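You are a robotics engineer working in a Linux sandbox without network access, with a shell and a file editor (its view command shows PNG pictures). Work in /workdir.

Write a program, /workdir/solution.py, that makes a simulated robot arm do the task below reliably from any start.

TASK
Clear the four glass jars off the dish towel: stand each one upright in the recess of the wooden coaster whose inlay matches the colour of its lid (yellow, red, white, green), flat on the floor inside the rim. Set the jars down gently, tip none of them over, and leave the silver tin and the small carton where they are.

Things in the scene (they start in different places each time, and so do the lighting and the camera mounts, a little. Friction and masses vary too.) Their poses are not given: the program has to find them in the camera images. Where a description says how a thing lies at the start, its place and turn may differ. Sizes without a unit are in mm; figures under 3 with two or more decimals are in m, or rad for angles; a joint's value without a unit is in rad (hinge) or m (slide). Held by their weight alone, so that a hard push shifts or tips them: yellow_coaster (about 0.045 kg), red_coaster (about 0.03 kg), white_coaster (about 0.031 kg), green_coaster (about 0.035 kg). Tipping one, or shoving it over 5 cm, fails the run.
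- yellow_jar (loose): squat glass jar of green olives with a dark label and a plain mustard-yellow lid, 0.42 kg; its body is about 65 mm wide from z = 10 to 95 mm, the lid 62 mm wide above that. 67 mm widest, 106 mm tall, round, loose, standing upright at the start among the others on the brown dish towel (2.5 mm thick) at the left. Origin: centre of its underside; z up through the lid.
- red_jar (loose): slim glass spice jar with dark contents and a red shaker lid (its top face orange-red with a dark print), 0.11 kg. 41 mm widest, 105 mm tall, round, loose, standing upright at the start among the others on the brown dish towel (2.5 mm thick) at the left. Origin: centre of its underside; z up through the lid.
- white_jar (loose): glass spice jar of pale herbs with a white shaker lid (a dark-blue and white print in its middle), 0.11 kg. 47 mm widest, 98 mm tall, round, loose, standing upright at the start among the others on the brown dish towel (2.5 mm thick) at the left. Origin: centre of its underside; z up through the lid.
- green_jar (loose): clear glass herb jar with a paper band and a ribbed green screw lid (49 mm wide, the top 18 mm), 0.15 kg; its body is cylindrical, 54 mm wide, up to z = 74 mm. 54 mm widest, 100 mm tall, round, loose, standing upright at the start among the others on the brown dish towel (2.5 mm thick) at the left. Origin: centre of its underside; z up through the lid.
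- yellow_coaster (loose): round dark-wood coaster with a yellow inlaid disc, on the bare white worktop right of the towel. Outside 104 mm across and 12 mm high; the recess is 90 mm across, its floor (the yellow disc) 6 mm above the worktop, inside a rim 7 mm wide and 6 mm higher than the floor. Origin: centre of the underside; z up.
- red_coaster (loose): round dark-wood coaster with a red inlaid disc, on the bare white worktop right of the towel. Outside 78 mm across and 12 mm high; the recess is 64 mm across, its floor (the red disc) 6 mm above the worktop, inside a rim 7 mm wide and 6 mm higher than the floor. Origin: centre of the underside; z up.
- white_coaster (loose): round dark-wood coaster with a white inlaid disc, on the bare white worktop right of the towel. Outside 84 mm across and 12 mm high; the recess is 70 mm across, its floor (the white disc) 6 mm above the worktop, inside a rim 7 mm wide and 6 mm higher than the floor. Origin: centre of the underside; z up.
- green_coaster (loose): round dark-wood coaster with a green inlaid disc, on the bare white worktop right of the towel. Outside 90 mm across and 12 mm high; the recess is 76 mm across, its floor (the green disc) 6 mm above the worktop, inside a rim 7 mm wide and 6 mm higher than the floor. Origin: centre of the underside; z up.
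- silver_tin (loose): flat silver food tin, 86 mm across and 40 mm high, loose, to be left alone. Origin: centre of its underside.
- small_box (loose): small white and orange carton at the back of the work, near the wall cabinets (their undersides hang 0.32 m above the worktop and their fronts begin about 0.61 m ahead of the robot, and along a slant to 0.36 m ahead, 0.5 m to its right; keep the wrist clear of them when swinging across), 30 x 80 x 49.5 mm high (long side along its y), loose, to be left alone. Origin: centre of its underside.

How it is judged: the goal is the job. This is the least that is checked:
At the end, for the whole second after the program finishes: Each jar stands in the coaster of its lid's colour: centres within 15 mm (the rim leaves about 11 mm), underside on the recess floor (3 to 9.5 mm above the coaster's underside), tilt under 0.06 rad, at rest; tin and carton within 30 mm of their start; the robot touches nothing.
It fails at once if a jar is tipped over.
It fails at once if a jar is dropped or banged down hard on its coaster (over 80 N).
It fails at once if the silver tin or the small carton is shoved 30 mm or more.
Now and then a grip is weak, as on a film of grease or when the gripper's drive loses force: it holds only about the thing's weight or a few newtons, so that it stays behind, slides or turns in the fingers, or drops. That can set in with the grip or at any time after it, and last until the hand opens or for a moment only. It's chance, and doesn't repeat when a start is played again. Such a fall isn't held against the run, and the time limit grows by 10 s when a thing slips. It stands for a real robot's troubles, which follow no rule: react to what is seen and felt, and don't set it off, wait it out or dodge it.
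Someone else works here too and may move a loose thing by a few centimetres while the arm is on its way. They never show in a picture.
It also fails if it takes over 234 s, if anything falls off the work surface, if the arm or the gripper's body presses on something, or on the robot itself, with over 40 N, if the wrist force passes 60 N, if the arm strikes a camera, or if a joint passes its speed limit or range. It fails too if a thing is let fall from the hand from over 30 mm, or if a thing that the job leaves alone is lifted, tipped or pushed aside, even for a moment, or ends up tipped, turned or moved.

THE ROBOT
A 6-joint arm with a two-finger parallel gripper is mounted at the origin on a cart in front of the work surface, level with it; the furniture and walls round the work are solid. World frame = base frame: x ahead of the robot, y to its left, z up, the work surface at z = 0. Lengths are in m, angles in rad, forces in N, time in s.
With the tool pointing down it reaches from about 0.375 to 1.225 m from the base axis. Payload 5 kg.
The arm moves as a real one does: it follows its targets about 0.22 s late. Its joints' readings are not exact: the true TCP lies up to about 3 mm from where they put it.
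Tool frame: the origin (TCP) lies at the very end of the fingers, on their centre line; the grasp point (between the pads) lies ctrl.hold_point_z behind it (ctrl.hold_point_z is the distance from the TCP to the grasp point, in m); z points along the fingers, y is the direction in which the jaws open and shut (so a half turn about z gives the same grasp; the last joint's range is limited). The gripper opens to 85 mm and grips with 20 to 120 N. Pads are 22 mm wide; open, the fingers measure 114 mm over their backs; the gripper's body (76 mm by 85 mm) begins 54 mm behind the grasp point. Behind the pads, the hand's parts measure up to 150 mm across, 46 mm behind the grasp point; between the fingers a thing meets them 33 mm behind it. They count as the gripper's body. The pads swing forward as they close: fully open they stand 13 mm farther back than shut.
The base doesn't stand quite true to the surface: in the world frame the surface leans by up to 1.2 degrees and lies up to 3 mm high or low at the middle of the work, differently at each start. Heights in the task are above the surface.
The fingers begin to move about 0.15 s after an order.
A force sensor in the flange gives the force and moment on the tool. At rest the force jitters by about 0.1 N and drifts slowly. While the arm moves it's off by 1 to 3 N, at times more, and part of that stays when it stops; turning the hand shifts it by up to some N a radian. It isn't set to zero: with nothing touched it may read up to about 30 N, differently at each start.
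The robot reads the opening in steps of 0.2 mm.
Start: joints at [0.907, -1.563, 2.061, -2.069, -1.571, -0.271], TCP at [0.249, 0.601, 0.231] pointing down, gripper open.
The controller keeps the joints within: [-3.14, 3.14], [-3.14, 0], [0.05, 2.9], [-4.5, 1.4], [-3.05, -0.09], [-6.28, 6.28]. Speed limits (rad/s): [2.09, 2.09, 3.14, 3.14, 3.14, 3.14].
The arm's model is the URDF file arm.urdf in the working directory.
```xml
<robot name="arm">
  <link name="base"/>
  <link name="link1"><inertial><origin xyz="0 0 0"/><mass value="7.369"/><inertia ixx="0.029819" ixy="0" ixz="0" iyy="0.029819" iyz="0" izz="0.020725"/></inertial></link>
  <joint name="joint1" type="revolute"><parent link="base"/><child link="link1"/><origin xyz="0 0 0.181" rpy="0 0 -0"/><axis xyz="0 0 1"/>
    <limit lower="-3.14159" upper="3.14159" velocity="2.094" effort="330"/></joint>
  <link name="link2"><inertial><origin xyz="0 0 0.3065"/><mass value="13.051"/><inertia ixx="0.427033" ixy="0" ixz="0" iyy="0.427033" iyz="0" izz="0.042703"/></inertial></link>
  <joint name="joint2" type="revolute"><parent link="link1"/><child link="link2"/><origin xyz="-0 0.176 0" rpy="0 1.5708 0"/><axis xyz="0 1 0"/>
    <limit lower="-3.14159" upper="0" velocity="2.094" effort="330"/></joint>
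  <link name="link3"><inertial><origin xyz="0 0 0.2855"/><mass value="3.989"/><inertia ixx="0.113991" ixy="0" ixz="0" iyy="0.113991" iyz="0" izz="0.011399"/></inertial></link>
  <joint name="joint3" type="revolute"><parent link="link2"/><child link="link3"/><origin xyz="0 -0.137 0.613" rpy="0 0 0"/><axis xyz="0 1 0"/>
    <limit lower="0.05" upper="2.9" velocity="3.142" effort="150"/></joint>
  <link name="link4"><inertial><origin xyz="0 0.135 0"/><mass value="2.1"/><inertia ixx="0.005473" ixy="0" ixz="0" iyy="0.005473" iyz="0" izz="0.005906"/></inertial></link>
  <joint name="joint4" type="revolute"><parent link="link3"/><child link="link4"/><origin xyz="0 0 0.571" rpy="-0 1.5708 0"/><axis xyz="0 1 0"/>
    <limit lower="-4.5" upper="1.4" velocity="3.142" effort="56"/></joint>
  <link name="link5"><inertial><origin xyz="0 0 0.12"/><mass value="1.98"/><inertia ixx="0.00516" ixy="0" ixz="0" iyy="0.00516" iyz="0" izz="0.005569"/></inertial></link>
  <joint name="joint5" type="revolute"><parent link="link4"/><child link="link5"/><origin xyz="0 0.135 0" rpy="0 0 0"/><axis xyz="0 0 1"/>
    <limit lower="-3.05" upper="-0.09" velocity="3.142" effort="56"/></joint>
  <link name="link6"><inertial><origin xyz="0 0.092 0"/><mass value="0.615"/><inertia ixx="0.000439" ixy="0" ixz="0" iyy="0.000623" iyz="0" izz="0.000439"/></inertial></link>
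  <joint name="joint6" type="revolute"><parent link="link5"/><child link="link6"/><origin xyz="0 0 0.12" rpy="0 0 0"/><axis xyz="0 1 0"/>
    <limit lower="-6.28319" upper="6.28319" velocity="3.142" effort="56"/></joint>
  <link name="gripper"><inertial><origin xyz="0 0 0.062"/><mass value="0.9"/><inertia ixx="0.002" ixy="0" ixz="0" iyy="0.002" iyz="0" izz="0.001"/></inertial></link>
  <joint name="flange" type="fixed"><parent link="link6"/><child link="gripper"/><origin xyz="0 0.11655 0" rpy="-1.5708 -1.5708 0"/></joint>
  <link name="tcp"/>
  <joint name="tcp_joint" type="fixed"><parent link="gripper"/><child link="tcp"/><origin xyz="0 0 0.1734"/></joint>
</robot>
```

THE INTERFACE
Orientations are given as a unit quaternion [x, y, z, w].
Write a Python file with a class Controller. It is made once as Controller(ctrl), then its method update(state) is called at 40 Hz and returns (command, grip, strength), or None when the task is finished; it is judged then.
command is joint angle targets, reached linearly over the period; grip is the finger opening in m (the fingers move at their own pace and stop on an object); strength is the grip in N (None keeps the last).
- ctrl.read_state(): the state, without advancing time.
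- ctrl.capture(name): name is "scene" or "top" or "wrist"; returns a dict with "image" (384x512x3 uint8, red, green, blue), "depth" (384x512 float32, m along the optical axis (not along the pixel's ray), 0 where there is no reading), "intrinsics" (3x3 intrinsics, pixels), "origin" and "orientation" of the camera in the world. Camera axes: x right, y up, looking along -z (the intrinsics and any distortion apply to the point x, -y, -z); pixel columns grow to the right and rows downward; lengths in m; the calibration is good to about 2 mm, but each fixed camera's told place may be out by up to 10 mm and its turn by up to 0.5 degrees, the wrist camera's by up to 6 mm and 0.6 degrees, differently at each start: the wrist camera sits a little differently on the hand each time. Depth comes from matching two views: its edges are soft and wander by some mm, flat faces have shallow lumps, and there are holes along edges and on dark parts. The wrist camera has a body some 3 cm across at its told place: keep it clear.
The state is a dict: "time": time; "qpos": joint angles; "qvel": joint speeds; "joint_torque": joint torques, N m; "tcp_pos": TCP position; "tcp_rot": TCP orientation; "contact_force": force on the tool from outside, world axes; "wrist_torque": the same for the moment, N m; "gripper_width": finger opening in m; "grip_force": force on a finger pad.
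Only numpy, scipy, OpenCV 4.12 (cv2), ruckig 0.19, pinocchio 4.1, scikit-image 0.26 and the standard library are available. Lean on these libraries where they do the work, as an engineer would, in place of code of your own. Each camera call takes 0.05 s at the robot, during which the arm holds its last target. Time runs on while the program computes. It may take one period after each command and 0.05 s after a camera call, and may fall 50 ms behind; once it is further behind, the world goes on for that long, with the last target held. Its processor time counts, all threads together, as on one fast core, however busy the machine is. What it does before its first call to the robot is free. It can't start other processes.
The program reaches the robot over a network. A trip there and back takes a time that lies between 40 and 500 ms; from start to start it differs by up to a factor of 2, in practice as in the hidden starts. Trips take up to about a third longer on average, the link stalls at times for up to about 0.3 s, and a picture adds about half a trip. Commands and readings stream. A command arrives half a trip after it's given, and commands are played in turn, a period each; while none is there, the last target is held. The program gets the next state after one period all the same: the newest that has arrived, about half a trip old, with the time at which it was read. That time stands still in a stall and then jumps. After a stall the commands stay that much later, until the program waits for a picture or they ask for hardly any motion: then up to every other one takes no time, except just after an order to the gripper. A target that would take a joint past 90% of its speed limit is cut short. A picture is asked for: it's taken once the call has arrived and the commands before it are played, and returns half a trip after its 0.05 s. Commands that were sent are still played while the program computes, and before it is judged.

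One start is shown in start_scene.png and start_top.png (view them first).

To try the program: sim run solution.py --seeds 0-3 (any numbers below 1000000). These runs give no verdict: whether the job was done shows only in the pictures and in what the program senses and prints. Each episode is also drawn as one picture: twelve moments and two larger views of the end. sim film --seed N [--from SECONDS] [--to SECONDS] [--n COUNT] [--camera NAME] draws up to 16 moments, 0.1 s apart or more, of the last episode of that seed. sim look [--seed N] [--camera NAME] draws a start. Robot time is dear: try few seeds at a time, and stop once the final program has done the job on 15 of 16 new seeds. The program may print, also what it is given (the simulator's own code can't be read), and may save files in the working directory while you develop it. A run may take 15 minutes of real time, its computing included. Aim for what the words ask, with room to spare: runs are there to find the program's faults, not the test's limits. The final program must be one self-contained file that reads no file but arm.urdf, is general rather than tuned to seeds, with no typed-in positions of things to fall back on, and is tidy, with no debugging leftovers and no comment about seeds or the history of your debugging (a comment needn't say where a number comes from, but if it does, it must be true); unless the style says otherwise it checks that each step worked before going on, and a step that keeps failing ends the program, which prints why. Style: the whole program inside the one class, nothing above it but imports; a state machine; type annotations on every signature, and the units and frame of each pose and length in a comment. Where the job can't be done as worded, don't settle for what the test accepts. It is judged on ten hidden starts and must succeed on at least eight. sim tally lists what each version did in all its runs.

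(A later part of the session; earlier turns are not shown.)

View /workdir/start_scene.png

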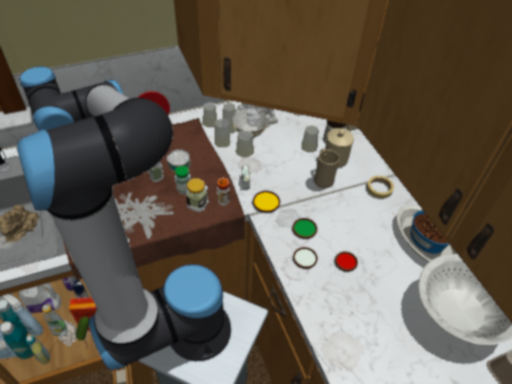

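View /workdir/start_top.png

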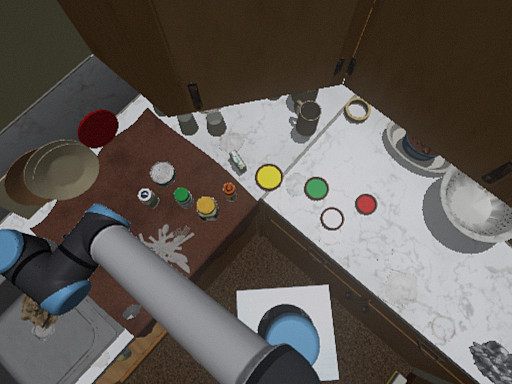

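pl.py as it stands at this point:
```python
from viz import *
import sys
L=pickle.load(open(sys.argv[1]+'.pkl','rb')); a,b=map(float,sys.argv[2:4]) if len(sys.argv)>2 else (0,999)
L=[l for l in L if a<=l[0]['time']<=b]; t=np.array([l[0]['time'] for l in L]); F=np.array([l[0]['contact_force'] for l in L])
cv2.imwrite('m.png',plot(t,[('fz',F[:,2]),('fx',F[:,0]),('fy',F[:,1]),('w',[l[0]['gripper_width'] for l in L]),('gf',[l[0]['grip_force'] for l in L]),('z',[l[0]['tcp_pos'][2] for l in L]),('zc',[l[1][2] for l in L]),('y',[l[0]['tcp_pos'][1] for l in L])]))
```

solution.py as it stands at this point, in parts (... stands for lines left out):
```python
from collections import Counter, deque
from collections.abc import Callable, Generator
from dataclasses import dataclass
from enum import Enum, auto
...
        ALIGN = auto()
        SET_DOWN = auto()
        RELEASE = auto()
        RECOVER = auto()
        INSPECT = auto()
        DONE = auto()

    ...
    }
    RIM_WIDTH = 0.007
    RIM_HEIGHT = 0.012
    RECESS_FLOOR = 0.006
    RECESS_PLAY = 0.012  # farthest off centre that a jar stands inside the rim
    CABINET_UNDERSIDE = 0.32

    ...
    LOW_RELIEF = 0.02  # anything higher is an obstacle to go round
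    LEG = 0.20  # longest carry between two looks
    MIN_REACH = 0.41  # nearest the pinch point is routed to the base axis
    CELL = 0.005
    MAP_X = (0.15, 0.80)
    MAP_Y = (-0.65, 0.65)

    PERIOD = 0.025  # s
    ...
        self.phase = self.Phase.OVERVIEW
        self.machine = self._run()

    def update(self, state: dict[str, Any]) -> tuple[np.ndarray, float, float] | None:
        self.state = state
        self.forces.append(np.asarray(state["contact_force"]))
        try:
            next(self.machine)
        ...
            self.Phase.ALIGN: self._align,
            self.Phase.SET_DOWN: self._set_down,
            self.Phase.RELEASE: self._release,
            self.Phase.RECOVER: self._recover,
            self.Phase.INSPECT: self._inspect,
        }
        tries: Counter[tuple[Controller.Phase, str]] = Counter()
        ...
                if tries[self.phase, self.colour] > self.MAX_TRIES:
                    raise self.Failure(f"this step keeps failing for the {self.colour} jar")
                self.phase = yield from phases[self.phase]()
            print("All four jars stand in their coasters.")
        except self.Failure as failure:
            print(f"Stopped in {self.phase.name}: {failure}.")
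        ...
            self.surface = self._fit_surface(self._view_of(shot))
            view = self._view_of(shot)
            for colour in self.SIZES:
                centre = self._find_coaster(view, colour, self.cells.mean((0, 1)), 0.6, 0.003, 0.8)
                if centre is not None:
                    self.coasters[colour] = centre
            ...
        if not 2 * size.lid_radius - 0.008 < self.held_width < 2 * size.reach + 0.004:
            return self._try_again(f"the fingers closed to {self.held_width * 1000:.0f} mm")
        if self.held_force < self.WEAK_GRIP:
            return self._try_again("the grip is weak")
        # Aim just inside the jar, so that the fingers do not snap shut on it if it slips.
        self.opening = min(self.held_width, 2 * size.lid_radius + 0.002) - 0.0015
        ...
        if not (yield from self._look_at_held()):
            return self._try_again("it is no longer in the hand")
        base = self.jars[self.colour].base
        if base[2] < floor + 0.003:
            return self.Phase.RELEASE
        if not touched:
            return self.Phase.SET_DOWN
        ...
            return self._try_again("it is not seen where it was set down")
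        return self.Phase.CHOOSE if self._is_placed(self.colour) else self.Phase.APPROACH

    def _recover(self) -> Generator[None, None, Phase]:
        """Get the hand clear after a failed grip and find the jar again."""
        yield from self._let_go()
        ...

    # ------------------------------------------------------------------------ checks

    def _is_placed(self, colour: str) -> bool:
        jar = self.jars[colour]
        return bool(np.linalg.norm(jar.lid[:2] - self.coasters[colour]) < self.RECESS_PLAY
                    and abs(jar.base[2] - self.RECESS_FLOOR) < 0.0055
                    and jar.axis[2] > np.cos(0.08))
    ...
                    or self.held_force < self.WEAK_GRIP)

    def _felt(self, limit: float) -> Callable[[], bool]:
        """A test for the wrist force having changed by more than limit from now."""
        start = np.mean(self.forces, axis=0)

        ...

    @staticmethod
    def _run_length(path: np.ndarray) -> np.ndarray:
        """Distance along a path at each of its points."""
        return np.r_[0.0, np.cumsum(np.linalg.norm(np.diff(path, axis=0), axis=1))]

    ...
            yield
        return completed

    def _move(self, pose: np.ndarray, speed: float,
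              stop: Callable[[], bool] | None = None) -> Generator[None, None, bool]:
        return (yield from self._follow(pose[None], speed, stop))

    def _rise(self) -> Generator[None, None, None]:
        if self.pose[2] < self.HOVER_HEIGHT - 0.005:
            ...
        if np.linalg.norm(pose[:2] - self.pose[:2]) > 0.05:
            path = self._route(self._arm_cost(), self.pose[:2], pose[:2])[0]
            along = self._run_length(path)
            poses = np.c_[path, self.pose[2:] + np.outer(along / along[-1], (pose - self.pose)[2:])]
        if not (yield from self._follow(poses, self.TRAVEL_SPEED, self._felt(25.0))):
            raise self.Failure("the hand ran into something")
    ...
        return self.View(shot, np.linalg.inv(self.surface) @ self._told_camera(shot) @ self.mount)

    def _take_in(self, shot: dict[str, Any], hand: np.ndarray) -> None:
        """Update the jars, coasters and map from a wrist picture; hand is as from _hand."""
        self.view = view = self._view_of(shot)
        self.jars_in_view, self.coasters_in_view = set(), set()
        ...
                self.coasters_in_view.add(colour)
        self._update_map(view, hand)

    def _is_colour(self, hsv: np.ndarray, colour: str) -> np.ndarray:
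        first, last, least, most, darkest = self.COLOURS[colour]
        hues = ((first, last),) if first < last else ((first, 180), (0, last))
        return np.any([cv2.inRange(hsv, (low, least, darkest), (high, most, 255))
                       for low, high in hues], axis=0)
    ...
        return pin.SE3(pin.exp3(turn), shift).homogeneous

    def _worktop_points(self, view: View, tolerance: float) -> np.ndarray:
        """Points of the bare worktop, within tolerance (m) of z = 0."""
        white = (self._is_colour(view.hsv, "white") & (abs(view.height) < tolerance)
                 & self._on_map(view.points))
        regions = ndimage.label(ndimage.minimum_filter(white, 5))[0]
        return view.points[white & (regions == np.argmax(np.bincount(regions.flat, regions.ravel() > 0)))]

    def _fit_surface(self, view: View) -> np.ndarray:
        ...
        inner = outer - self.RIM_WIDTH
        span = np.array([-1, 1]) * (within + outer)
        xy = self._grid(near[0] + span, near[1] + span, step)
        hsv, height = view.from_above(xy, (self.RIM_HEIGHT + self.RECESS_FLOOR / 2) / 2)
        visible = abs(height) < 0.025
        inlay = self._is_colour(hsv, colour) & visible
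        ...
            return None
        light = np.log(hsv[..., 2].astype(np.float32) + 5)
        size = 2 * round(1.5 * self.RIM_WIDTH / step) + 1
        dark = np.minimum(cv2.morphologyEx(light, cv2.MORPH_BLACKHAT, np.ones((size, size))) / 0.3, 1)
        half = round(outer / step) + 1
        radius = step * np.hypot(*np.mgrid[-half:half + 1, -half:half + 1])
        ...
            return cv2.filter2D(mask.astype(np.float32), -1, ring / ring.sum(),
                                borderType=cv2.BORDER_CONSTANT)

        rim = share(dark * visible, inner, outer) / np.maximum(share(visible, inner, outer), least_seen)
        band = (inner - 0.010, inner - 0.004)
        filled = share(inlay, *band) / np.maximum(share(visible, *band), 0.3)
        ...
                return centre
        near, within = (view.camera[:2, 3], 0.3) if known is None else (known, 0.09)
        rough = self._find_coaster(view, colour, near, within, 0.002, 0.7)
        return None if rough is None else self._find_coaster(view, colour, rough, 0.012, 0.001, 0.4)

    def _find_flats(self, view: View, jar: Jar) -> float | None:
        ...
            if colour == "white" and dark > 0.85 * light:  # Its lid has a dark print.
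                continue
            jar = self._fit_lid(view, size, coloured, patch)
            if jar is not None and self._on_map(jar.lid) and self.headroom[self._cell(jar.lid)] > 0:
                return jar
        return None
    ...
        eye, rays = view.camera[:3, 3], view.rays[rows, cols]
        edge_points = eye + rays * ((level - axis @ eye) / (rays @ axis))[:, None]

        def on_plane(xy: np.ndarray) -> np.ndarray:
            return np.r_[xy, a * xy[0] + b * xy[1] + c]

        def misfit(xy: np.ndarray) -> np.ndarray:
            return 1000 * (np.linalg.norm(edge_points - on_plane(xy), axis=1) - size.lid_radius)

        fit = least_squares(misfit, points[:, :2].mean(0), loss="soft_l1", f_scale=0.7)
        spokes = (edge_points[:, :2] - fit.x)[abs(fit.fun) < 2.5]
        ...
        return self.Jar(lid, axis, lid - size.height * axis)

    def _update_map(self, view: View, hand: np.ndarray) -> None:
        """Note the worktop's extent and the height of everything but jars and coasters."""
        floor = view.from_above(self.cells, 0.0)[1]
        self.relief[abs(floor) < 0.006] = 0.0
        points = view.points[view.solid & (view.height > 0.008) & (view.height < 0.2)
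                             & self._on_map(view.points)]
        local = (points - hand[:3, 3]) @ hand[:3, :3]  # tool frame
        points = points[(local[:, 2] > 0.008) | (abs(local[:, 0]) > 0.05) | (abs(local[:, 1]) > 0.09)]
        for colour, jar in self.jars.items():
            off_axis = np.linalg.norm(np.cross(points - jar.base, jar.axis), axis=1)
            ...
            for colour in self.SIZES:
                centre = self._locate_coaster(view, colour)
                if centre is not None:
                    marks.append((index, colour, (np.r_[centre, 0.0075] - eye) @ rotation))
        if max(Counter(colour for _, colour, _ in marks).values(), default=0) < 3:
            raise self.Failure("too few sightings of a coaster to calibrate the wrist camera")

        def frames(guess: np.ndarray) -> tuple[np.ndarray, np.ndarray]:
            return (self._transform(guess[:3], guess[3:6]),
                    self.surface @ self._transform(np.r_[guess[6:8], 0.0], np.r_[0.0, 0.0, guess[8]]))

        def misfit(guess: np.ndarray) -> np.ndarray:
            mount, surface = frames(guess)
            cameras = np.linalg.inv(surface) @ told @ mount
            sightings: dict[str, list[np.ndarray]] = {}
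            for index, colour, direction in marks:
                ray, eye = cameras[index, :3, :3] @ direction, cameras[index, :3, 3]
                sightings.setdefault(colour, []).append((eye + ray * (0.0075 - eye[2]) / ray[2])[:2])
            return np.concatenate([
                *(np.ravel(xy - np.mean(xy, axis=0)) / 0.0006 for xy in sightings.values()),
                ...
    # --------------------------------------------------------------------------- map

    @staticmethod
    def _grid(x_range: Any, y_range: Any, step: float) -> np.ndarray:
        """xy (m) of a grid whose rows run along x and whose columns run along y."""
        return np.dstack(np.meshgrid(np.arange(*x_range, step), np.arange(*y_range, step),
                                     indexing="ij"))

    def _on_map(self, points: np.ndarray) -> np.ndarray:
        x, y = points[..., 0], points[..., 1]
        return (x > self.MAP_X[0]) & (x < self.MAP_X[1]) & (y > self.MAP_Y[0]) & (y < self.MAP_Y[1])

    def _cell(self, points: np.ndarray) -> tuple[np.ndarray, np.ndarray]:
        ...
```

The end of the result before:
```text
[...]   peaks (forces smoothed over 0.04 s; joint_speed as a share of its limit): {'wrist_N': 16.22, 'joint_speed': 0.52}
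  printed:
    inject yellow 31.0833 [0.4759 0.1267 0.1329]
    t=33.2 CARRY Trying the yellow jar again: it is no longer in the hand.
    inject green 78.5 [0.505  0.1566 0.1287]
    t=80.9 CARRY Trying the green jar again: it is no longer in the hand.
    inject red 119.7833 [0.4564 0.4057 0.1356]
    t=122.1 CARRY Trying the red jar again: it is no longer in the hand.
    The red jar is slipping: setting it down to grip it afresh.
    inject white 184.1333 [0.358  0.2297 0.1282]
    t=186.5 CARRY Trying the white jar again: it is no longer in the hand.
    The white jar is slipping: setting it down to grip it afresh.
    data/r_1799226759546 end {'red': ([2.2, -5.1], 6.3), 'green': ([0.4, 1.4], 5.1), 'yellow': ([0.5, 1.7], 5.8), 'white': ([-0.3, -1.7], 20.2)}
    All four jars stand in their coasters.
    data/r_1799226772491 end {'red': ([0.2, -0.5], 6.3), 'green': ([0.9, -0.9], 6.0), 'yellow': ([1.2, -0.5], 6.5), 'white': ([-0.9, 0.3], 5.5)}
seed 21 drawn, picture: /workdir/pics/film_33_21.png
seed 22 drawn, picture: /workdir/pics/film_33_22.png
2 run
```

```bash
cd /workdir; awk '($1>122 && $1<150)||($1>186&&$1<215)' data/r_1799226772491.txt | cut -c1-170; python pl.py data/r_1799226772491 125 210
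```

View /workdir/m.png

```text
 122.1   look#37 pose [0.455  0.3072 0.1356 3.1795 0.2    0.    ] w 0.0384 Jrw C qe 0.0001 lid-pinch [  3.6  92.6 -29.9] ax [ 0.0037 -0.0234] basez 0.7 gf 0
 122.1 !!SLIPPED it is no longer in the hand
 122.1 RECOVER red
 124.8   look#38 pose [0.455  0.3072 0.155  3.1795 0.2    0.    ] w 0.0610 Jrw Cw qe 0.0000 lid-pinch [  2.2  94.2 -49.5] ax [ 0.0057 -0.0131] basez 0.5 gf 0
 124.8 CHOOSE red
 124.8 APPROACH red
 127.2   look#39 pose [0.4572 0.4014 0.155  3.8604 0.2    0.    ] w 0.0610 Jr C qe 0.0001 lid-pinch [ -0.5   0.2 -49.2] ax [-0.0053 -0.0205] basez 0.9 gf 0
 127.2 GRASP red
 129.7   look#40 pose [0.4568 0.4019 0.0938 3.8604 0.2    0.    ] w 0.0610 Jr C qe 0.0001 lid-pinch [-0.5 -0.6 11.7] ax [-0.0037 -0.0101] basez 0.5 gf 0
 131.6 CARRY red
 132.8   look#41 pose [0.4568 0.4019 0.1358 3.8604 0.2    0.    ] w 0.0407 Jr C qe 0.0001 lid-pinch [-1.1  0.2 11.3] ax [-0.0079 -0.0108] basez 42.1 gf 15
 132.8 SET_DOWN red
 140.3   look#42 pose [0.4568 0.4019 0.094  3.8604 0.2    0.    ] w 0.0407 Jr C qe 0.0001 lid-pinch [-1.4  0.2 11.7] ax [-0.0021 -0.0078] basez 0.8 gf 15
 140.3 RELEASE red
 143.3   look#43 pose [0.4568 0.4019 0.155  3.8604 0.2    0.    ] w 0.0610 Jr C qe 0.0000 lid-pinch [ -1.6   1.2 -49.2] ax [-0.0067 -0.0183] basez 0.9 gf 0
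 143.3 APPROACH red
 144.8   look#44 pose [0.4551 0.4031 0.155  3.8604 0.2    0.    ] w 0.0610 Jr C qe 0.0000 lid-pinch [  0.2  -0.5 -49.2] ax [-0.0116 -0.0161] basez 0.8 gf 0
 144.8 GRASP red
 147.3   look#45 pose [0.4555 0.4028 0.0938 3.8604 0.2    0.    ] w 0.0610 Jr C qe 0.0000 lid-pinch [-0.5 -0.5 11.7] ax [-0.0023 -0.0091] basez 0.5 gf 0
 149.2 CARRY red
 186.5   look#57 pose [0.4266 0.1534 0.1282 3.2379 0.2    0.    ] w 0.0435 Jw Cgw qe 0.0000 lid-pinch [-71.6  71.4 -29.4] ax [-0.0018 -0.0072] basez 0.8 gf 0 coaster-lid 
 186.5 !!SLIPPED it is no longer in the hand
 186.5 RECOVER white
 189.4   look#58 pose [0.4266 0.1534 0.155  3.2379 0.2    0.    ] w 0.0670 Jw Cgw qe 0.0000 lid-pinch [-71.5  71.7 -56. ] ax [-0.0077 -0.0043] basez 1.0 gf 0 coaster-lid 
 189.4 CHOOSE white
 189.4 APPROACH white
 191.7   look#59 pose [0.3551 0.2251 0.155  3.7007 0.2    0.    ] w 0.0670 Jw Cw qe 0.0000 lid-pinch [ -0.9   0.5 -56.2] ax [-0.0147 -0.0049] basez 0.8 gf 0 coaster-lid [
 191.7 GRASP white
 194.4   look#60 pose [0.3544 0.2258 0.0858 3.7007 0.2    0.    ] w 0.0670 Jw C qe 0.0001 lid-pinch [-0.5 -0.6 12.6] ax [-0.0091 -0.0119] basez 0.5 gf 0
 196.2 CARRY white
 197.5   look#61 pose [0.3544 0.2258 0.1278 3.7007 0.2    0.    ] w 0.0451 Jw C qe 0.0001 lid-pinch [-0.6  1.   7.5] ax [-0.0074 -0.0095] basez 37.4 gf 18
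 197.5 SET_DOWN white
 205.6   look#62 pose [0.3544 0.2258 0.0907 3.7007 0.2    0.    ] w 0.0451 Jw C qe 0.0001 lid-pinch [-0.7  0.8  7.8] ax [-0.0068 -0.0129] basez 0.5 gf 17
 205.6 RELEASE white
 208.6   look#63 pose [0.3544 0.2258 0.155  3.7007 0.2    0.    ] w 0.0670 Jw Cw qe 0.0001 lid-pinch [ -0.4   1.8 -56.2] ax [-0.0078 -0.0134] basez 0.8 gf 0 coaster-lid [
 208.6 APPROACH white
 210.1   look#64 pose [0.3539 0.2276 0.155  3.7007 0.2    0.    ] w 0.0670 Jw Cw qe 0.0000 lid-pinch [ -0.2  -0.2 -56.3] ax [-0.0091 -0.0091] basez 0.7 gf 0 coaster-lid [
 210.1 GRASP white
 212.8   look#65 pose [0.3539 0.2275 0.0857 3.7007 0.2    0.    ] w 0.0670 Jw C qe 0.0000 lid-pinch [-0.7 -0.8 12.7] ax [-0.0093 -0.0115] basez 0.4 gf 0
 214.6 CARRY white
```

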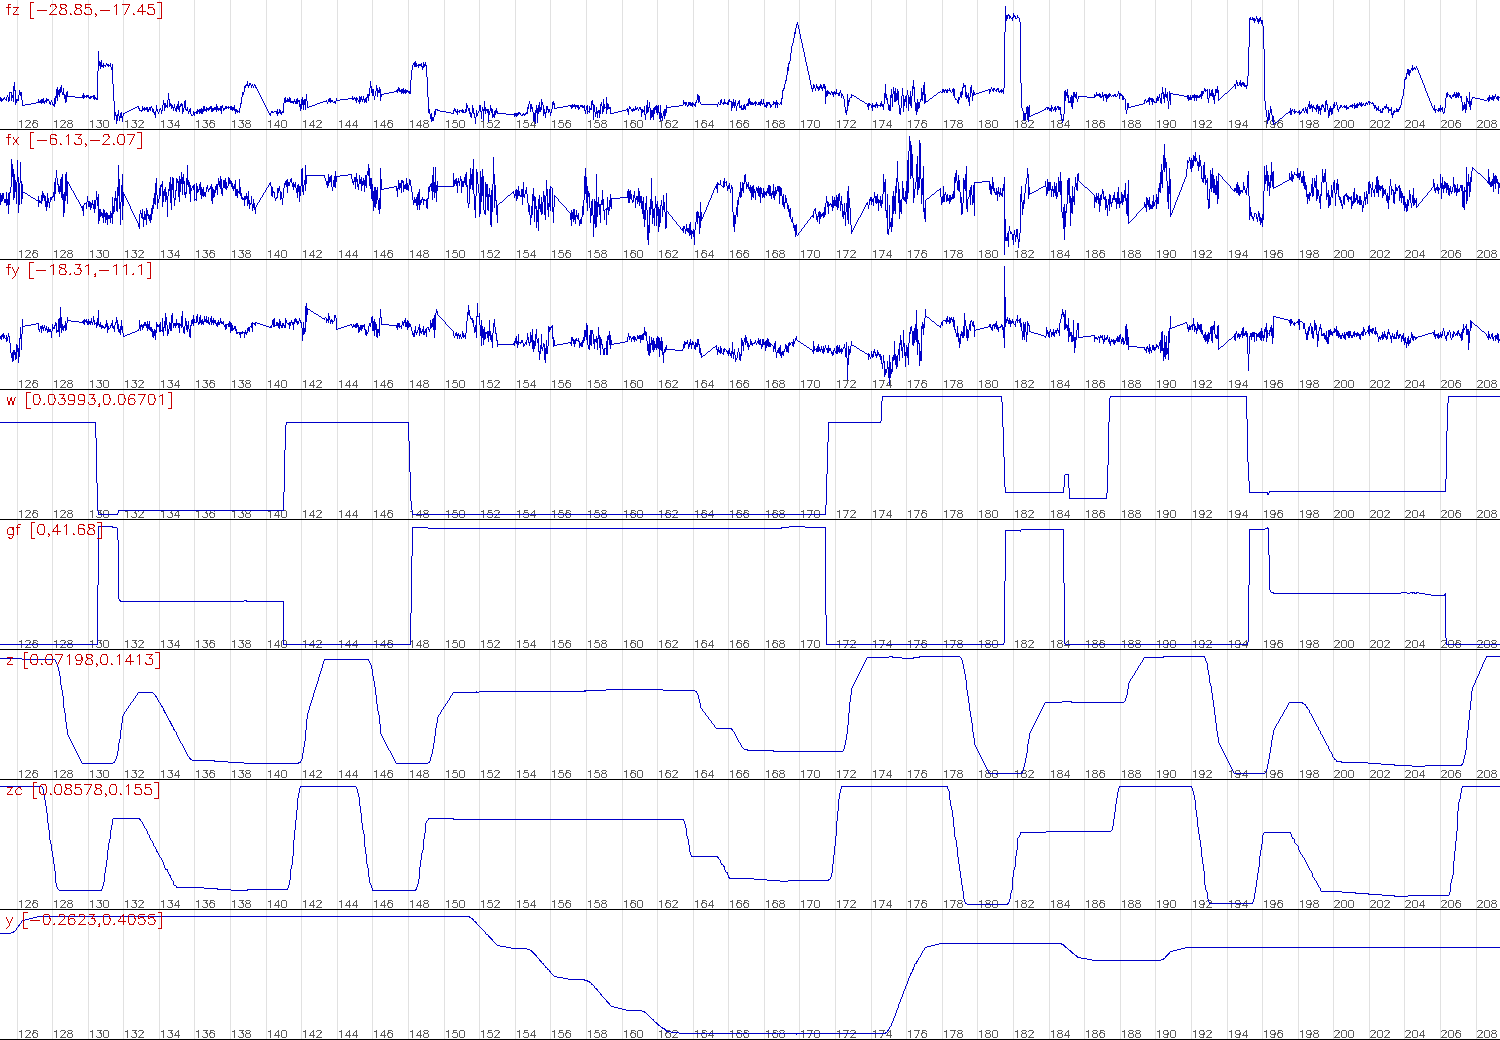

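```bash
cd /workdir; python - <<'E'
s=open('solution.py').read()
def rep(a,b,n=1):
    global s
    assert s.count(a)>=1,a
    s=s.replace(a,b)
rep("        RECOVER = auto()\n","        REGRIP = auto()\n        RECOVER = auto()\n")
rep("            self.Phase.RECOVER: self._recover,\n","            self.Phase.REGRIP: self._regrip,\n            self.Phase.RECOVER: self._recover,\n")
rep('''            return self._try_again("the grip is weak")''','''            print(f"The grip on the {self.colour} jar is weak: gripping it afresh.")
            return self.Phase.REGRIP''')
rep('''        if base[2] < floor + 0.003:
            return self.Phase.RELEASE''','''        if base[2] < floor + 0.003:
            return self.Phase.RELEASE if in_recess else self.Phase.REGRIP''')
rep('''    def _recover(self)''','''    def _regrip(self) -> Generator[None, None, Phase]:
        """Open the fingers round the standing jar, to grip it again."""
        yield from self._work_fingers(self._clear_opening(self.colour))
        return self.Phase.GRASP

    def _recover(self)''')
rep('''            print("All four jars stand in their coasters.")''','''            offsets = (f"{colour} {self._offset(colour) * 1000:.1f} mm" for colour in self.SIZES)
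            print(f"All four jars stand in their coasters. Off centre: {', '.join(offsets)}.")''')
rep('''    def _is_placed(self, colour: str) -> bool:
        jar = self.jars[colour]
        return bool(np.linalg.norm(jar.lid[:2] - self.coasters[colour]) < self.RECESS_PLAY''','''    def _offset(self, colour: str) -> float:
        """Level distance (m) from a jar's lid to the centre of its coaster."""
        return float(np.linalg.norm(self.jars[colour].lid[:2] - self.coasters[colour]))

    def _is_placed(self, colour: str) -> bool:
        """Whether a jar, as last seen, stands upright on the floor of its recess."""
        jar = self.jars[colour]
        return bool(self._offset(colour) < self.RECESS_PLAY''')
rep('''    def _grid(x_range: Any, y_range: Any, step: float) -> np.ndarray:
        """xy (m) of a grid whose rows run along x and whose columns run along y."""''','''    def _grid(x_range: Iterable[float], y_range: Iterable[float], step: float) -> np.ndarray:
        """xy of a grid, x growing with the row and y with the column; all in m."""''')
rep("import Callable, Generator","import Callable, Generator, Iterable")
rep('''        return view.points[white & (regions == np.argmax(np.bincount(regions.flat, regions.ravel() > 0)))]''','''        largest = np.argmax(np.bincount(regions.ravel(), weights=regions.ravel() > 0))
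        return view.points[white & (regions == largest)]''')
rep('"""Points of the bare worktop, within tolerance (m) of z = 0."""','"""Points (m) of the largest white patch within tolerance (m) of z = 0."""')
rep('''                centre = self._find_coaster(view, colour, self.cells.mean((0, 1)), 0.6, 0.003, 0.8)''','''                centre = self._find_coaster(view, colour, self.cells.mean((0, 1)), within=0.6,
                                            step=0.003, least_seen=0.8)''')
rep('''        dark = np.minimum(cv2.morphologyEx(light, cv2.MORPH_BLACKHAT, np.ones((size, size))) / 0.3, 1)''','''        dark = cv2.morphologyEx(light, cv2.MORPH_BLACKHAT, np.ones((size, size)))
        dark = np.minimum(dark / 0.3, 1)''')
rep('''        rim = share(dark * visible, inner, outer) / np.maximum(share(visible, inner, outer), least_seen)''','''        rim_seen = np.maximum(share(visible, inner, outer), least_seen)
        rim = share(dark * visible, inner, outer) / rim_seen''')
rep('''        points = points[(local[:, 2] > 0.008) | (abs(local[:, 0]) > 0.05) | (abs(local[:, 1]) > 0.09)]''','''        on_hand = (local[:, 2] < 0.008) & (abs(local[:, :2]) < (0.05, 0.09)).all(axis=1)
        points = points[~on_hand]''')
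rep('''            return (self._transform(guess[:3], guess[3:6]),
                    self.surface @ self._transform(np.r_[guess[6:8], 0.0], np.r_[0.0, 0.0, guess[8]]))''','''            """The mount and the surface frame for a guess of their turns and shifts."""
            lean = self._transform(np.r_[guess[6:8], 0.0], np.r_[0.0, 0.0, guess[8]])
            return self._transform(guess[:3], guess[3:6]), self.surface @ lean''')
rep('''                sightings.setdefault(colour, []).append((eye + ray * (0.0075 - eye[2]) / ray[2])[:2])''','''                hit = eye + ray * (self.RING_HEIGHT - eye[2]) / ray[2]
                sightings.setdefault(colour, []).append(hit[:2])''')
rep('''                    marks.append((index, colour, (np.r_[centre, 0.0075] - eye) @ rotation))''','''                    direction = (np.r_[centre, self.RING_HEIGHT] - eye) @ rotation
                    marks.append((index, colour, direction))''')
rep("view.from_above(xy, (self.RIM_HEIGHT + self.RECESS_FLOOR / 2) / 2)","view.from_above(xy, self.RING_HEIGHT)")
rep("    RECESS_FLOOR = 0.006\n","    RING_HEIGHT = 0.0075  # mean height of the rim's edges as seen at a slant\n    RECESS_FLOOR = 0.006\n")
rep('''            if jar is not None and self._on_map(jar.lid) and self.headroom[self._cell(jar.lid)] > 0:''','''            if jar and self._on_map(jar.lid) and self.headroom[self._cell(jar.lid)] > 0:''')
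rep('''        return None if rough is None else self._find_coaster(view, colour, rough, 0.012, 0.001, 0.4)''','''        if rough is None:
            return None
        return self._find_coaster(view, colour, rough, 0.012, 0.001, 0.4)''')
rep('''            poses = np.c_[path, self.pose[2:] + np.outer(along / along[-1], (pose - self.pose)[2:])]''','''            blend = self.pose + np.outer(along / along[-1], pose - self.pose)
            poses = np.c_[path, blend[:, 2:]]''')
rep('''    def _move(self, pose: np.ndarray, speed: float,
              stop: Callable[[], bool] | None = None) -> Generator[None, None, bool]:
''','''    def _move(self, pose: np.ndarray, speed: float,
              stop: Callable[[], bool] | None = None) -> Generator[None, None, bool]:
        """Move straight to a pose at up to speed (m/s). False if stop() braked the move."""
''')
rep('''        """A test for the wrist force having changed by more than limit from now."""''','''        """A test for the wrist force having changed by more than limit (N) from now."""''')
rep('''        """Distance along a path at each of its points."""''','''        """Distance along a path at each of its points, in the path's own unit."""''')
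rep('''        """Update the jars, coasters and map from a wrist picture; hand is as from _hand."""''','''        """Update the jars, the coasters and the map from a wrist picture.

        hand: 4x4 transform from the tool frame to the surface frame for it, m.
        """''')
rep('''        """Note the worktop's extent and the height of everything but jars and coasters."""''','''        """Note the worktop's extent and the height of everything but jars and coasters.

        hand: 4x4 transform from the tool frame to the surface frame, m.
        """''')
rep('''    def _on_map(self, points: np.ndarray) -> np.ndarray:
''','''    def _on_map(self, points: np.ndarray) -> np.ndarray:
        """Which points (m, surface frame) lie over the map."""
''')
rep('''    def _is_colour(self, hsv: np.ndarray, colour: str) -> np.ndarray:
''','''    def _is_colour(self, hsv: np.ndarray, colour: str) -> np.ndarray:
        """Mask of the pixels of a colour."""
''')
rep('''    def update(self, state: dict[str, Any]) -> tuple[np.ndarray, float, float] | None:
''','''    def update(self, state: dict[str, Any]) -> tuple[np.ndarray, float, float] | None:
        """Joint targets (rad), finger opening (m) and grip (N), or None at the end."""
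''')
rep('''        def on_plane(xy: np.ndarray) -> np.ndarray:
''','''        def on_plane(xy: np.ndarray) -> np.ndarray:
            """The point (m) of the lid's plane over xy (m)."""
''')
rep('''        def misfit(xy: np.ndarray) -> np.ndarray:
''','''        def misfit(xy: np.ndarray) -> np.ndarray:
            """Distances (mm) of the edge from a lid centred over xy (m)."""
''')
rep('''        def misfit(guess: np.ndarray) -> np.ndarray:
''','''        def misfit(guess: np.ndarray) -> np.ndarray:
            """Coaster scatter, worktop height and mount error, each over its expected size."""
''')
rep('''    CELL = 0.005
    MAP_X = (0.15, 0.80)
''','''    CELL = 0.005  # side of a map cell
    MAP_X = (0.15, 0.80)  # the map's extent in the surface frame
''')
open('solution.py','w').write(s)
E
awk 'length>100{print FILENAME": "FNR}' solution.py; sed -n 135,480p solution.py
```

```text
    GRIP_DEPTH = 0.024  # fingertips below the lid's top
    GRIP_FORCE = 40.0  # N
    WEAK_GRIP = 25.0  # N
    PAD_CONTACT = 0.5  # N

    # Heights above the surface and other lengths, m.
    SURVEY_HEIGHT = 0.26  # of the pinch point
    HOVER_HEIGHT = 0.155  # of the pinch point; the fingers clear every jar
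    CARRY_GAP = 0.030  # between a carried jar and whatever it passes over
    LOW_RELIEF = 0.02  # anything higher is an obstacle to go round
    LEG = 0.20  # longest carry between two looks
    MIN_REACH = 0.41  # nearest the pinch point is routed to the base axis
    CELL = 0.005  # side of a map cell
    MAP_X = (0.15, 0.80)  # the map's extent in the surface frame
    MAP_Y = (-0.65, 0.65)

    PERIOD = 0.025  # s
    TRAVEL_SPEED = 0.28  # m/s
    CARRY_SPEED = 0.12  # m/s
    NEAR_SPEED = 0.08  # m/s
    LOWER_SPEED = 0.02  # m/s
    TOUCH_SPEED = 0.0008  # m/s
    TURN_SPEED = 1.6  # rad/s
    TOUCH_FORCE = 2.0  # N
    BUMP_FORCE = 15.0  # N
    MAX_TRIES = 8  # of any one phase for any one jar

    def __init__(self, ctrl: Any) -> None:
        self.ctrl = ctrl
        self.model = pin.buildModelFromUrdf("arm.urdf")
        self.data = self.model.createData()
        self.tcp = self.model.getFrameId("tcp")

        self.surface = np.eye(4)  # surface frame to world frame, m
        self.mount = np.eye(4)  # true wrist camera frame to the told one, m
        self.cells = self._grid(self.MAP_X, self.MAP_Y, self.CELL)  # xy of the map cells, m
        self.relief = np.zeros(self.cells.shape[:2], np.float32)  # other things' height, m
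        self.supported = np.zeros(self.relief.shape, bool)  # the cell is on the worktop
        self.headroom = np.zeros(self.relief.shape)  # level distance to the cabinets, m
        self.jar_area = np.zeros(2)  # xy amid the jars at the start, m
        self.jars: dict[str, Controller.Jar] = {}
        self.coasters: dict[str, np.ndarray] = {}  # xy of the centres, m
        self.jars_in_view: set[str] = set()
        self.coasters_in_view: set[str] = set()
        self.view: Controller.View | None = None

        self.colour = ""  # of the jar being worked on
        self.held_width = 0.0  # opening when the grip was last checked, m
        self.held_force = 0.0  # pad force then, N
        self.held_pose = np.zeros(6)  # pose then
        self.held_drop = 0.0  # pinch point's height above the base of the jar as gripped, m

        self.state: dict[str, Any] = ctrl.read_state()
        self.forces: deque[np.ndarray] = deque(maxlen=8)  # newest readings, world axes
        self.joints = np.array(self.state["qpos"])  # targets, rad
        self.pose = np.zeros(6)  # commanded pose, set once the surface is known
        self.opening = self.FULL_OPENING  # commanded, m
        self.phase = self.Phase.OVERVIEW
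        self.machine = self._run()

    def update(self, state: dict[str, Any]) -> tuple[np.ndarray, float, float] | None:
        """Joint targets (rad), finger opening (m) and grip (N), or None at the end."""
        self.state = state
        self.forces.append(np.asarray(state["contact_force"]))
        try:
            next(self.machine)
        except StopIteration:
            return None
        return self.joints, self.opening, self.GRIP_FORCE

    # ------------------------------------------------------------------ state machine

    def _run(self) -> Generator[None, None, None]:
        phases = {
            self.Phase.OVERVIEW: self._overview,
            self.Phase.SURVEY: self._survey,
            self.Phase.CHOOSE: self._choose,
            self.Phase.APPROACH: self._approach,
            self.Phase.GRASP: self._grasp,
            self.Phase.CARRY: self._carry,
            self.Phase.ALIGN: self._align,
            self.Phase.SET_DOWN: self._set_down,
            self.Phase.RELEASE: self._release,
            self.Phase.REGRIP: self._regrip,
            self.Phase.RECOVER: self._recover,
            self.Phase.INSPECT: self._inspect,
        }
        tries: Counter[tuple[Controller.Phase, str]] = Counter()
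        try:
            while self.phase is not self.Phase.DONE:
                tries[self.phase, self.colour] += 1
                if tries[self.phase, self.colour] > self.MAX_TRIES:
                    raise self.Failure(f"this step keeps failing for the {self.colour} jar")
                self.phase = yield from phases[self.phase]()
            offsets = (f"{colour} {self._offset(colour) * 1000:.1f} mm" for colour in self.SIZES)
            print(f"All four jars stand in their coasters. Off centre: {', '.join(offsets)}.")
        except self.Failure as failure:
            print(f"Stopped in {self.phase.name}: {failure}.")
        yield from self._settle()

    def _overview(self) -> Generator[None, None, Phase]:
        """Find the worktop, the cabinets, the coasters and the jars' area from above."""
        for _ in range(3):
            yield
            shot = self.ctrl.capture("top")
            self.surface = self._fit_surface(self._view_of(shot))
            view = self._view_of(shot)
            for colour in self.SIZES:
                centre = self._find_coaster(view, colour, self.cells.mean((0, 1)), within=0.6,
                                            step=0.003, least_seen=0.8)
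                if centre is not None:
                    self.coasters[colour] = centre
            lids = [view.points[self._is_colour(view.hsv, colour) & self._on_map(view.points)
                                & (abs(view.height - size.height) < 0.025)]
                    for colour, size in self.SIZES.items() if colour != "white"]
            lids = [np.median(points[:, :2], axis=0) for points in lids if len(points) > 15]
            if len(lids) >= 2 and len(self.coasters) >= 2:
                self.jar_area = np.mean(lids, axis=0)
                self.headroom = self._measure_headroom(view)
                self.pose = self._pose_of(self.joints)
                return self.Phase.SURVEY
        raise self.Failure("the top camera does not show the jars and the coasters")

    def _survey(self) -> Generator[None, None, Phase]:
        """Look over the work with the wrist camera, calibrate it and map everything."""
        coasters = np.array(list(self.coasters.values()))
        middle = coasters[np.argmin(np.linalg.norm(coasters - coasters.mean(0), axis=1))]
        between = (self.jar_area + middle) / 2
        shots = []
        for xy, turn, pitch in ((self.jar_area, -1.0, self.LEAN), (between, 0.0, 0.0),
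                                (middle, -1.3, 0.0), (middle, 0.0, 0.35), (middle, 1.3, 0.0),
                                (self.jar_area, 0.0, self.LEAN)):
            yield from self._travel(self._survey_pose(xy, turn, pitch))
            shots.append(((yield from self._shoot()), self._hand(self.pose), self.surface))
        self._calibrate([shot for shot, _, _ in shots[1:-1]])
        self.pose = self._pose_of(self.joints)
        for shot, hand, surface in shots:
            self._take_in(shot, np.linalg.inv(self.surface) @ surface @ hand)
        for colour in self.SIZES:
            if colour not in self.jars:
                yield from self._search(colour, self.jar_area, is_jar=True)
            if colour not in self.coasters:
                yield from self._search(colour, coasters.mean(0), is_jar=False)
        return self.Phase.CHOOSE

    def _choose(self) -> Generator[None, None, Phase]:
        """Take the first jar of the order in which the carries are the least hindered."""
        @cache
        def best(waiting: frozenset[str]) -> tuple[float, str]:
            standing = {colour: jar.base[:2] if colour in waiting else self.coasters[colour]
                        for colour, jar in self.jars.items()}
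            options = []
            for colour in waiting:
                start, goal = standing[colour], self.coasters[colour]
                cost = (self._route(self._carry_map(colour, standing)[0], start, goal)[1]
                        + self._best_yaw(colour, start, standing, self.jars[colour].flats)[1]
                        + self._best_yaw(colour, goal, standing)[1])
                options.append((cost + best(waiting - {colour})[0], colour))
            return min(options, default=(0.0, ""))

        yield
        self.colour = best(frozenset(c for c in self.SIZES if not self._is_placed(c)))[1]
        return self.Phase.APPROACH if self.colour else self.Phase.INSPECT

    def _approach(self) -> Generator[None, None, Phase]:
        """Hover over the jar until a picture shows it under the hand."""
        self.opening = self._clear_opening(self.colour)
        for _ in range(5):
            jar = self.jars[self.colour]
            yaw = self._best_yaw(self.colour, jar.lid[:2], self._standing(), jar.flats)[0]
            yield from self._travel(np.r_[jar.lid[:2], self.HOVER_HEIGHT, yaw, self.LEAN, 0.0])
            yield from self._look()
            if self.colour not in self.jars_in_view:
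                yield from self._search(self.colour, jar.lid[:2], is_jar=True)
                continue
            jar, standing = self.jars[self.colour], self._standing()
            xy = jar.lid[:2]
            penalty = self._awkwardness(self.colour, xy, self.pose[3:4], standing, jar.flats)[0]
            least = self._best_yaw(self.colour, xy, standing, jar.flats)[1]
            if np.linalg.norm(xy - self.pose[:2]) < 0.008 and penalty < least + 0.15:
                return self.Phase.GRASP
        raise self.Failure(f"the {self.colour} jar is never where it was last seen")

    def _grasp(self) -> Generator[None, None, Phase]:
        """Lower the fingers round the lid, check that it is between them and close."""
        size = self.SIZES[self.colour]
        pose = self._grasp_pose()
        yield from self._move(np.r_[pose[:2], self.pose[2], pose[3:]], self.NEAR_SPEED)
        if not (yield from self._move(pose, self.NEAR_SPEED, self._felt(8.0))):
            return self._try_again("the fingers met something on the way down")
        yield from self._look()
        pose = self._grasp_pose()
        offset = np.linalg.norm(pose[:3] - self.pose[:3])
        if self.colour not in self.jars_in_view or offset > 0.012:
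            return self._try_again("it is not between the fingers")
        if offset > 0.0015:
            yield from self._move(pose, self.NEAR_SPEED)
        yield from self._work_fingers(0.0)
        self._note_grip()
        if not 2 * size.lid_radius - 0.008 < self.held_width < 2 * size.reach + 0.004:
            return self._try_again(f"the fingers closed to {self.held_width * 1000:.0f} mm")
        if self.held_force < self.WEAK_GRIP:
            print(f"The grip on the {self.colour} jar is weak: gripping it afresh.")
            return self.Phase.REGRIP
        # Aim just inside the jar, so that the fingers do not snap shut on it if it slips.
        self.opening = min(self.held_width, 2 * size.lid_radius + 0.002) - 0.0015
        self.held_drop = size.height - self._pinch_depth(self.colour)
        upright = np.r_[self.pose[:4], self.LEAN, 0.0]
        lifted = self._raised(upright, self.RIM_HEIGHT + self.CARRY_GAP)
        yield from self._move(lifted, self.NEAR_SPEED, self._grip_changed)
        return self.Phase.CARRY

    def _carry(self) -> Generator[None, None, Phase]:
        """Carry the jar low, over the worktop and round obstacles, looking after each leg."""
        for _ in range(12):
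            if not (yield from self._look_at_held()):
                return self._try_again("it is no longer in the hand")
            jar, goal = self.jars[self.colour], self.coasters[self.colour]
            if np.linalg.norm(goal - jar.base[:2]) < 0.015:
                return self.Phase.ALIGN
            if self._has_shifted() and self._is_bare(jar.base[:2], 0.0):
                print(f"The {self.colour} jar is slipping: setting it down to grip it afresh.")
                return self.Phase.SET_DOWN
            yield from self._follow(self._next_leg(), self.CARRY_SPEED, self._trouble())
        raise self.Failure(f"the {self.colour} jar does not get to its coaster")

    def _align(self) -> Generator[None, None, Phase]:
        """Bring the jar upright, just above the rim and over the middle of the recess."""
        # A coaster that the jar hides shows from higher up.
        height = self.RIM_HEIGHT + (0.008 if self.colour in self.coasters_in_view else 0.09)
        pose = self._standing_pose(np.r_[self.coasters[self.colour], height])
        yield from self._move(pose, self.NEAR_SPEED, self._trouble())
        if not (yield from self._look_at_held()):
            return self._try_again("it is no longer in the hand")
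        base = self.jars[self.colour].base
        offset = np.linalg.norm(self.coasters[self.colour] - base[:2])
        if offset > 0.015:
            return self.Phase.CARRY
        ready = self.colour in self.coasters_in_view and base[2] < self.CARRY_GAP
        return self.Phase.SET_DOWN if ready and offset < 0.006 else self.Phase.ALIGN

    def _set_down(self) -> Generator[None, None, Phase]:
        """Lower the jar until it is felt to stand, in its recess or else on the spot."""
        spot = self.jars[self.colour].base[:2]
        in_recess = np.linalg.norm(self.coasters[self.colour] - spot) < self.RECESS_PLAY
        if in_recess:
            spot = self.coasters[self.colour]
        floor = self._ground_height(spot) + (self.RECESS_FLOOR if in_recess else 0.0)
        pose = self._standing_pose(np.r_[spot, floor])
        if self.pose[2] > pose[2] + 0.0015:
            seen = self.colour in self.jars_in_view  # If not, it may hang lower than reckoned.
            speed = self.LOWER_SPEED if seen else 3 * self.TOUCH_SPEED
            yield from self._move(self._raised(pose, 0.0015), speed, self._felt(6.0))
        yield from self._settle()
        touched = not (yield from self._move(self._raised(self.pose, -0.0045), self.TOUCH_SPEED,
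                                             self._felt(self.TOUCH_FORCE)))
        if touched:  # The readings lag, so the arm was sent on past the touch.
            overshoot = self._pose_of(self.state["qpos"])[2] - self.pose[2]
            yield from self._move(self._raised(self.pose, overshoot), self.LOWER_SPEED)
        if not (yield from self._look_at_held()):
            return self._try_again("it is no longer in the hand")
        base = self.jars[self.colour].base
        if base[2] < floor + 0.003:
            return self.Phase.RELEASE if in_recess else self.Phase.REGRIP
        if not touched:
            return self.Phase.SET_DOWN
        print(f"The {self.colour} jar met something above the floor: lifting it off.")
        yield from self._move(self._raised(self.pose, self.CARRY_GAP), self.NEAR_SPEED)
        return self.Phase.CARRY

    def _release(self) -> Generator[None, None, Phase]:
        """Let go, rise and see where the jar stands."""
        yield from self._let_go()
        yield from self._look()
        if self.colour not in self.jars_in_view:
            return self._try_again("it is not seen where it was set down")
        return self.Phase.CHOOSE if self._is_placed(self.colour) else self.Phase.APPROACH

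    def _regrip(self) -> Generator[None, None, Phase]:
        """Open the fingers round the standing jar, to grip it again."""
        yield from self._work_fingers(self._clear_opening(self.colour))
        return self.Phase.GRASP

    def _recover(self) -> Generator[None, None, Phase]:
        """Get the hand clear after a failed grip and find the jar again."""
        yield from self._let_go()
        yield from self._look()
        if self.colour not in self.jars_in_view:
            yield from self._search(self.colour, self.pose[:2], is_jar=True)
        return self.Phase.CHOOSE

    def _inspect(self) -> Generator[None, None, Phase]:
        """See every jar in its coaster once more before finishing."""
        unchecked = set(self.SIZES) - (self.jars_in_view & self.coasters_in_view)
        for colour in sorted(unchecked):
            if colour in unchecked:
                xy = self.coasters[colour]
                yaw = self._best_yaw(colour, xy, {})[0]
                yield from self._travel(np.r_[xy, self.HOVER_HEIGHT + 0.03, yaw, self.LEAN, 0.0])
                yield from self._look()
                if colour not in self.jars_in_view:
                    yield from self._search(colour, xy, is_jar=True)
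                unchecked -= self.jars_in_view & self.coasters_in_view
        return self.Phase.DONE if all(map(self._is_placed, self.SIZES)) else self.Phase.CHOOSE

    def _try_again(self, reason: str) -> Phase:
        print(f"Trying the {self.colour} jar again: {reason}.")
        return self.Phase.RECOVER

    # ------------------------------------------------------------------------ checks

    def _offset(self, colour: str) -> float:
        """Level distance (m) from a jar's lid to the centre of its coaster."""
        return float(np.linalg.norm(self.jars[colour].lid[:2] - self.coasters[colour]))

    def _is_placed(self, colour: str) -> bool:
        """Whether a jar, as last seen, stands upright on the floor of its recess."""
        jar = self.jars[colour]
        return bool(self._offset(colour) < self.RECESS_PLAY
                    and abs(jar.base[2] - self.RECESS_FLOOR) < 0.0055
                    and jar.axis[2] > np.cos(0.08))

    def _note_grip(self) -> None:
        self.held_width, self.held_force = self.state["gripper_width"], self.state["grip_force"]
        self.held_pose = self.pose

    def _grip_changed(self) -> bool:
        """Whether the opening has changed or the grip has weakened since _note_grip."""
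        return (abs(self.state["gripper_width"] - self.held_width) > 0.0015
                or self.state["grip_force"] < 0.6 * self.held_force)

    def _has_shifted(self) -> bool:
        """Whether the held jar has slid or turned in the fingers, or the grip is weak."""
        jar = self.jars[self.colour]
        return bool(self.pose[2] - jar.base[2] > self.held_drop + 0.004
                    or jar.axis[2] < np.cos(0.12)
                    or self.held_force < self.WEAK_GRIP)

    def _felt(self, limit: float) -> Callable[[], bool]:
        """A test for the wrist force having changed by more than limit (N) from now."""
        start = np.mean(self.forces, axis=0)

        def test() -> bool:
            return bool(np.linalg.norm(np.mean(list(self.forces)[-2:], axis=0) - start) > limit)

        return test
```

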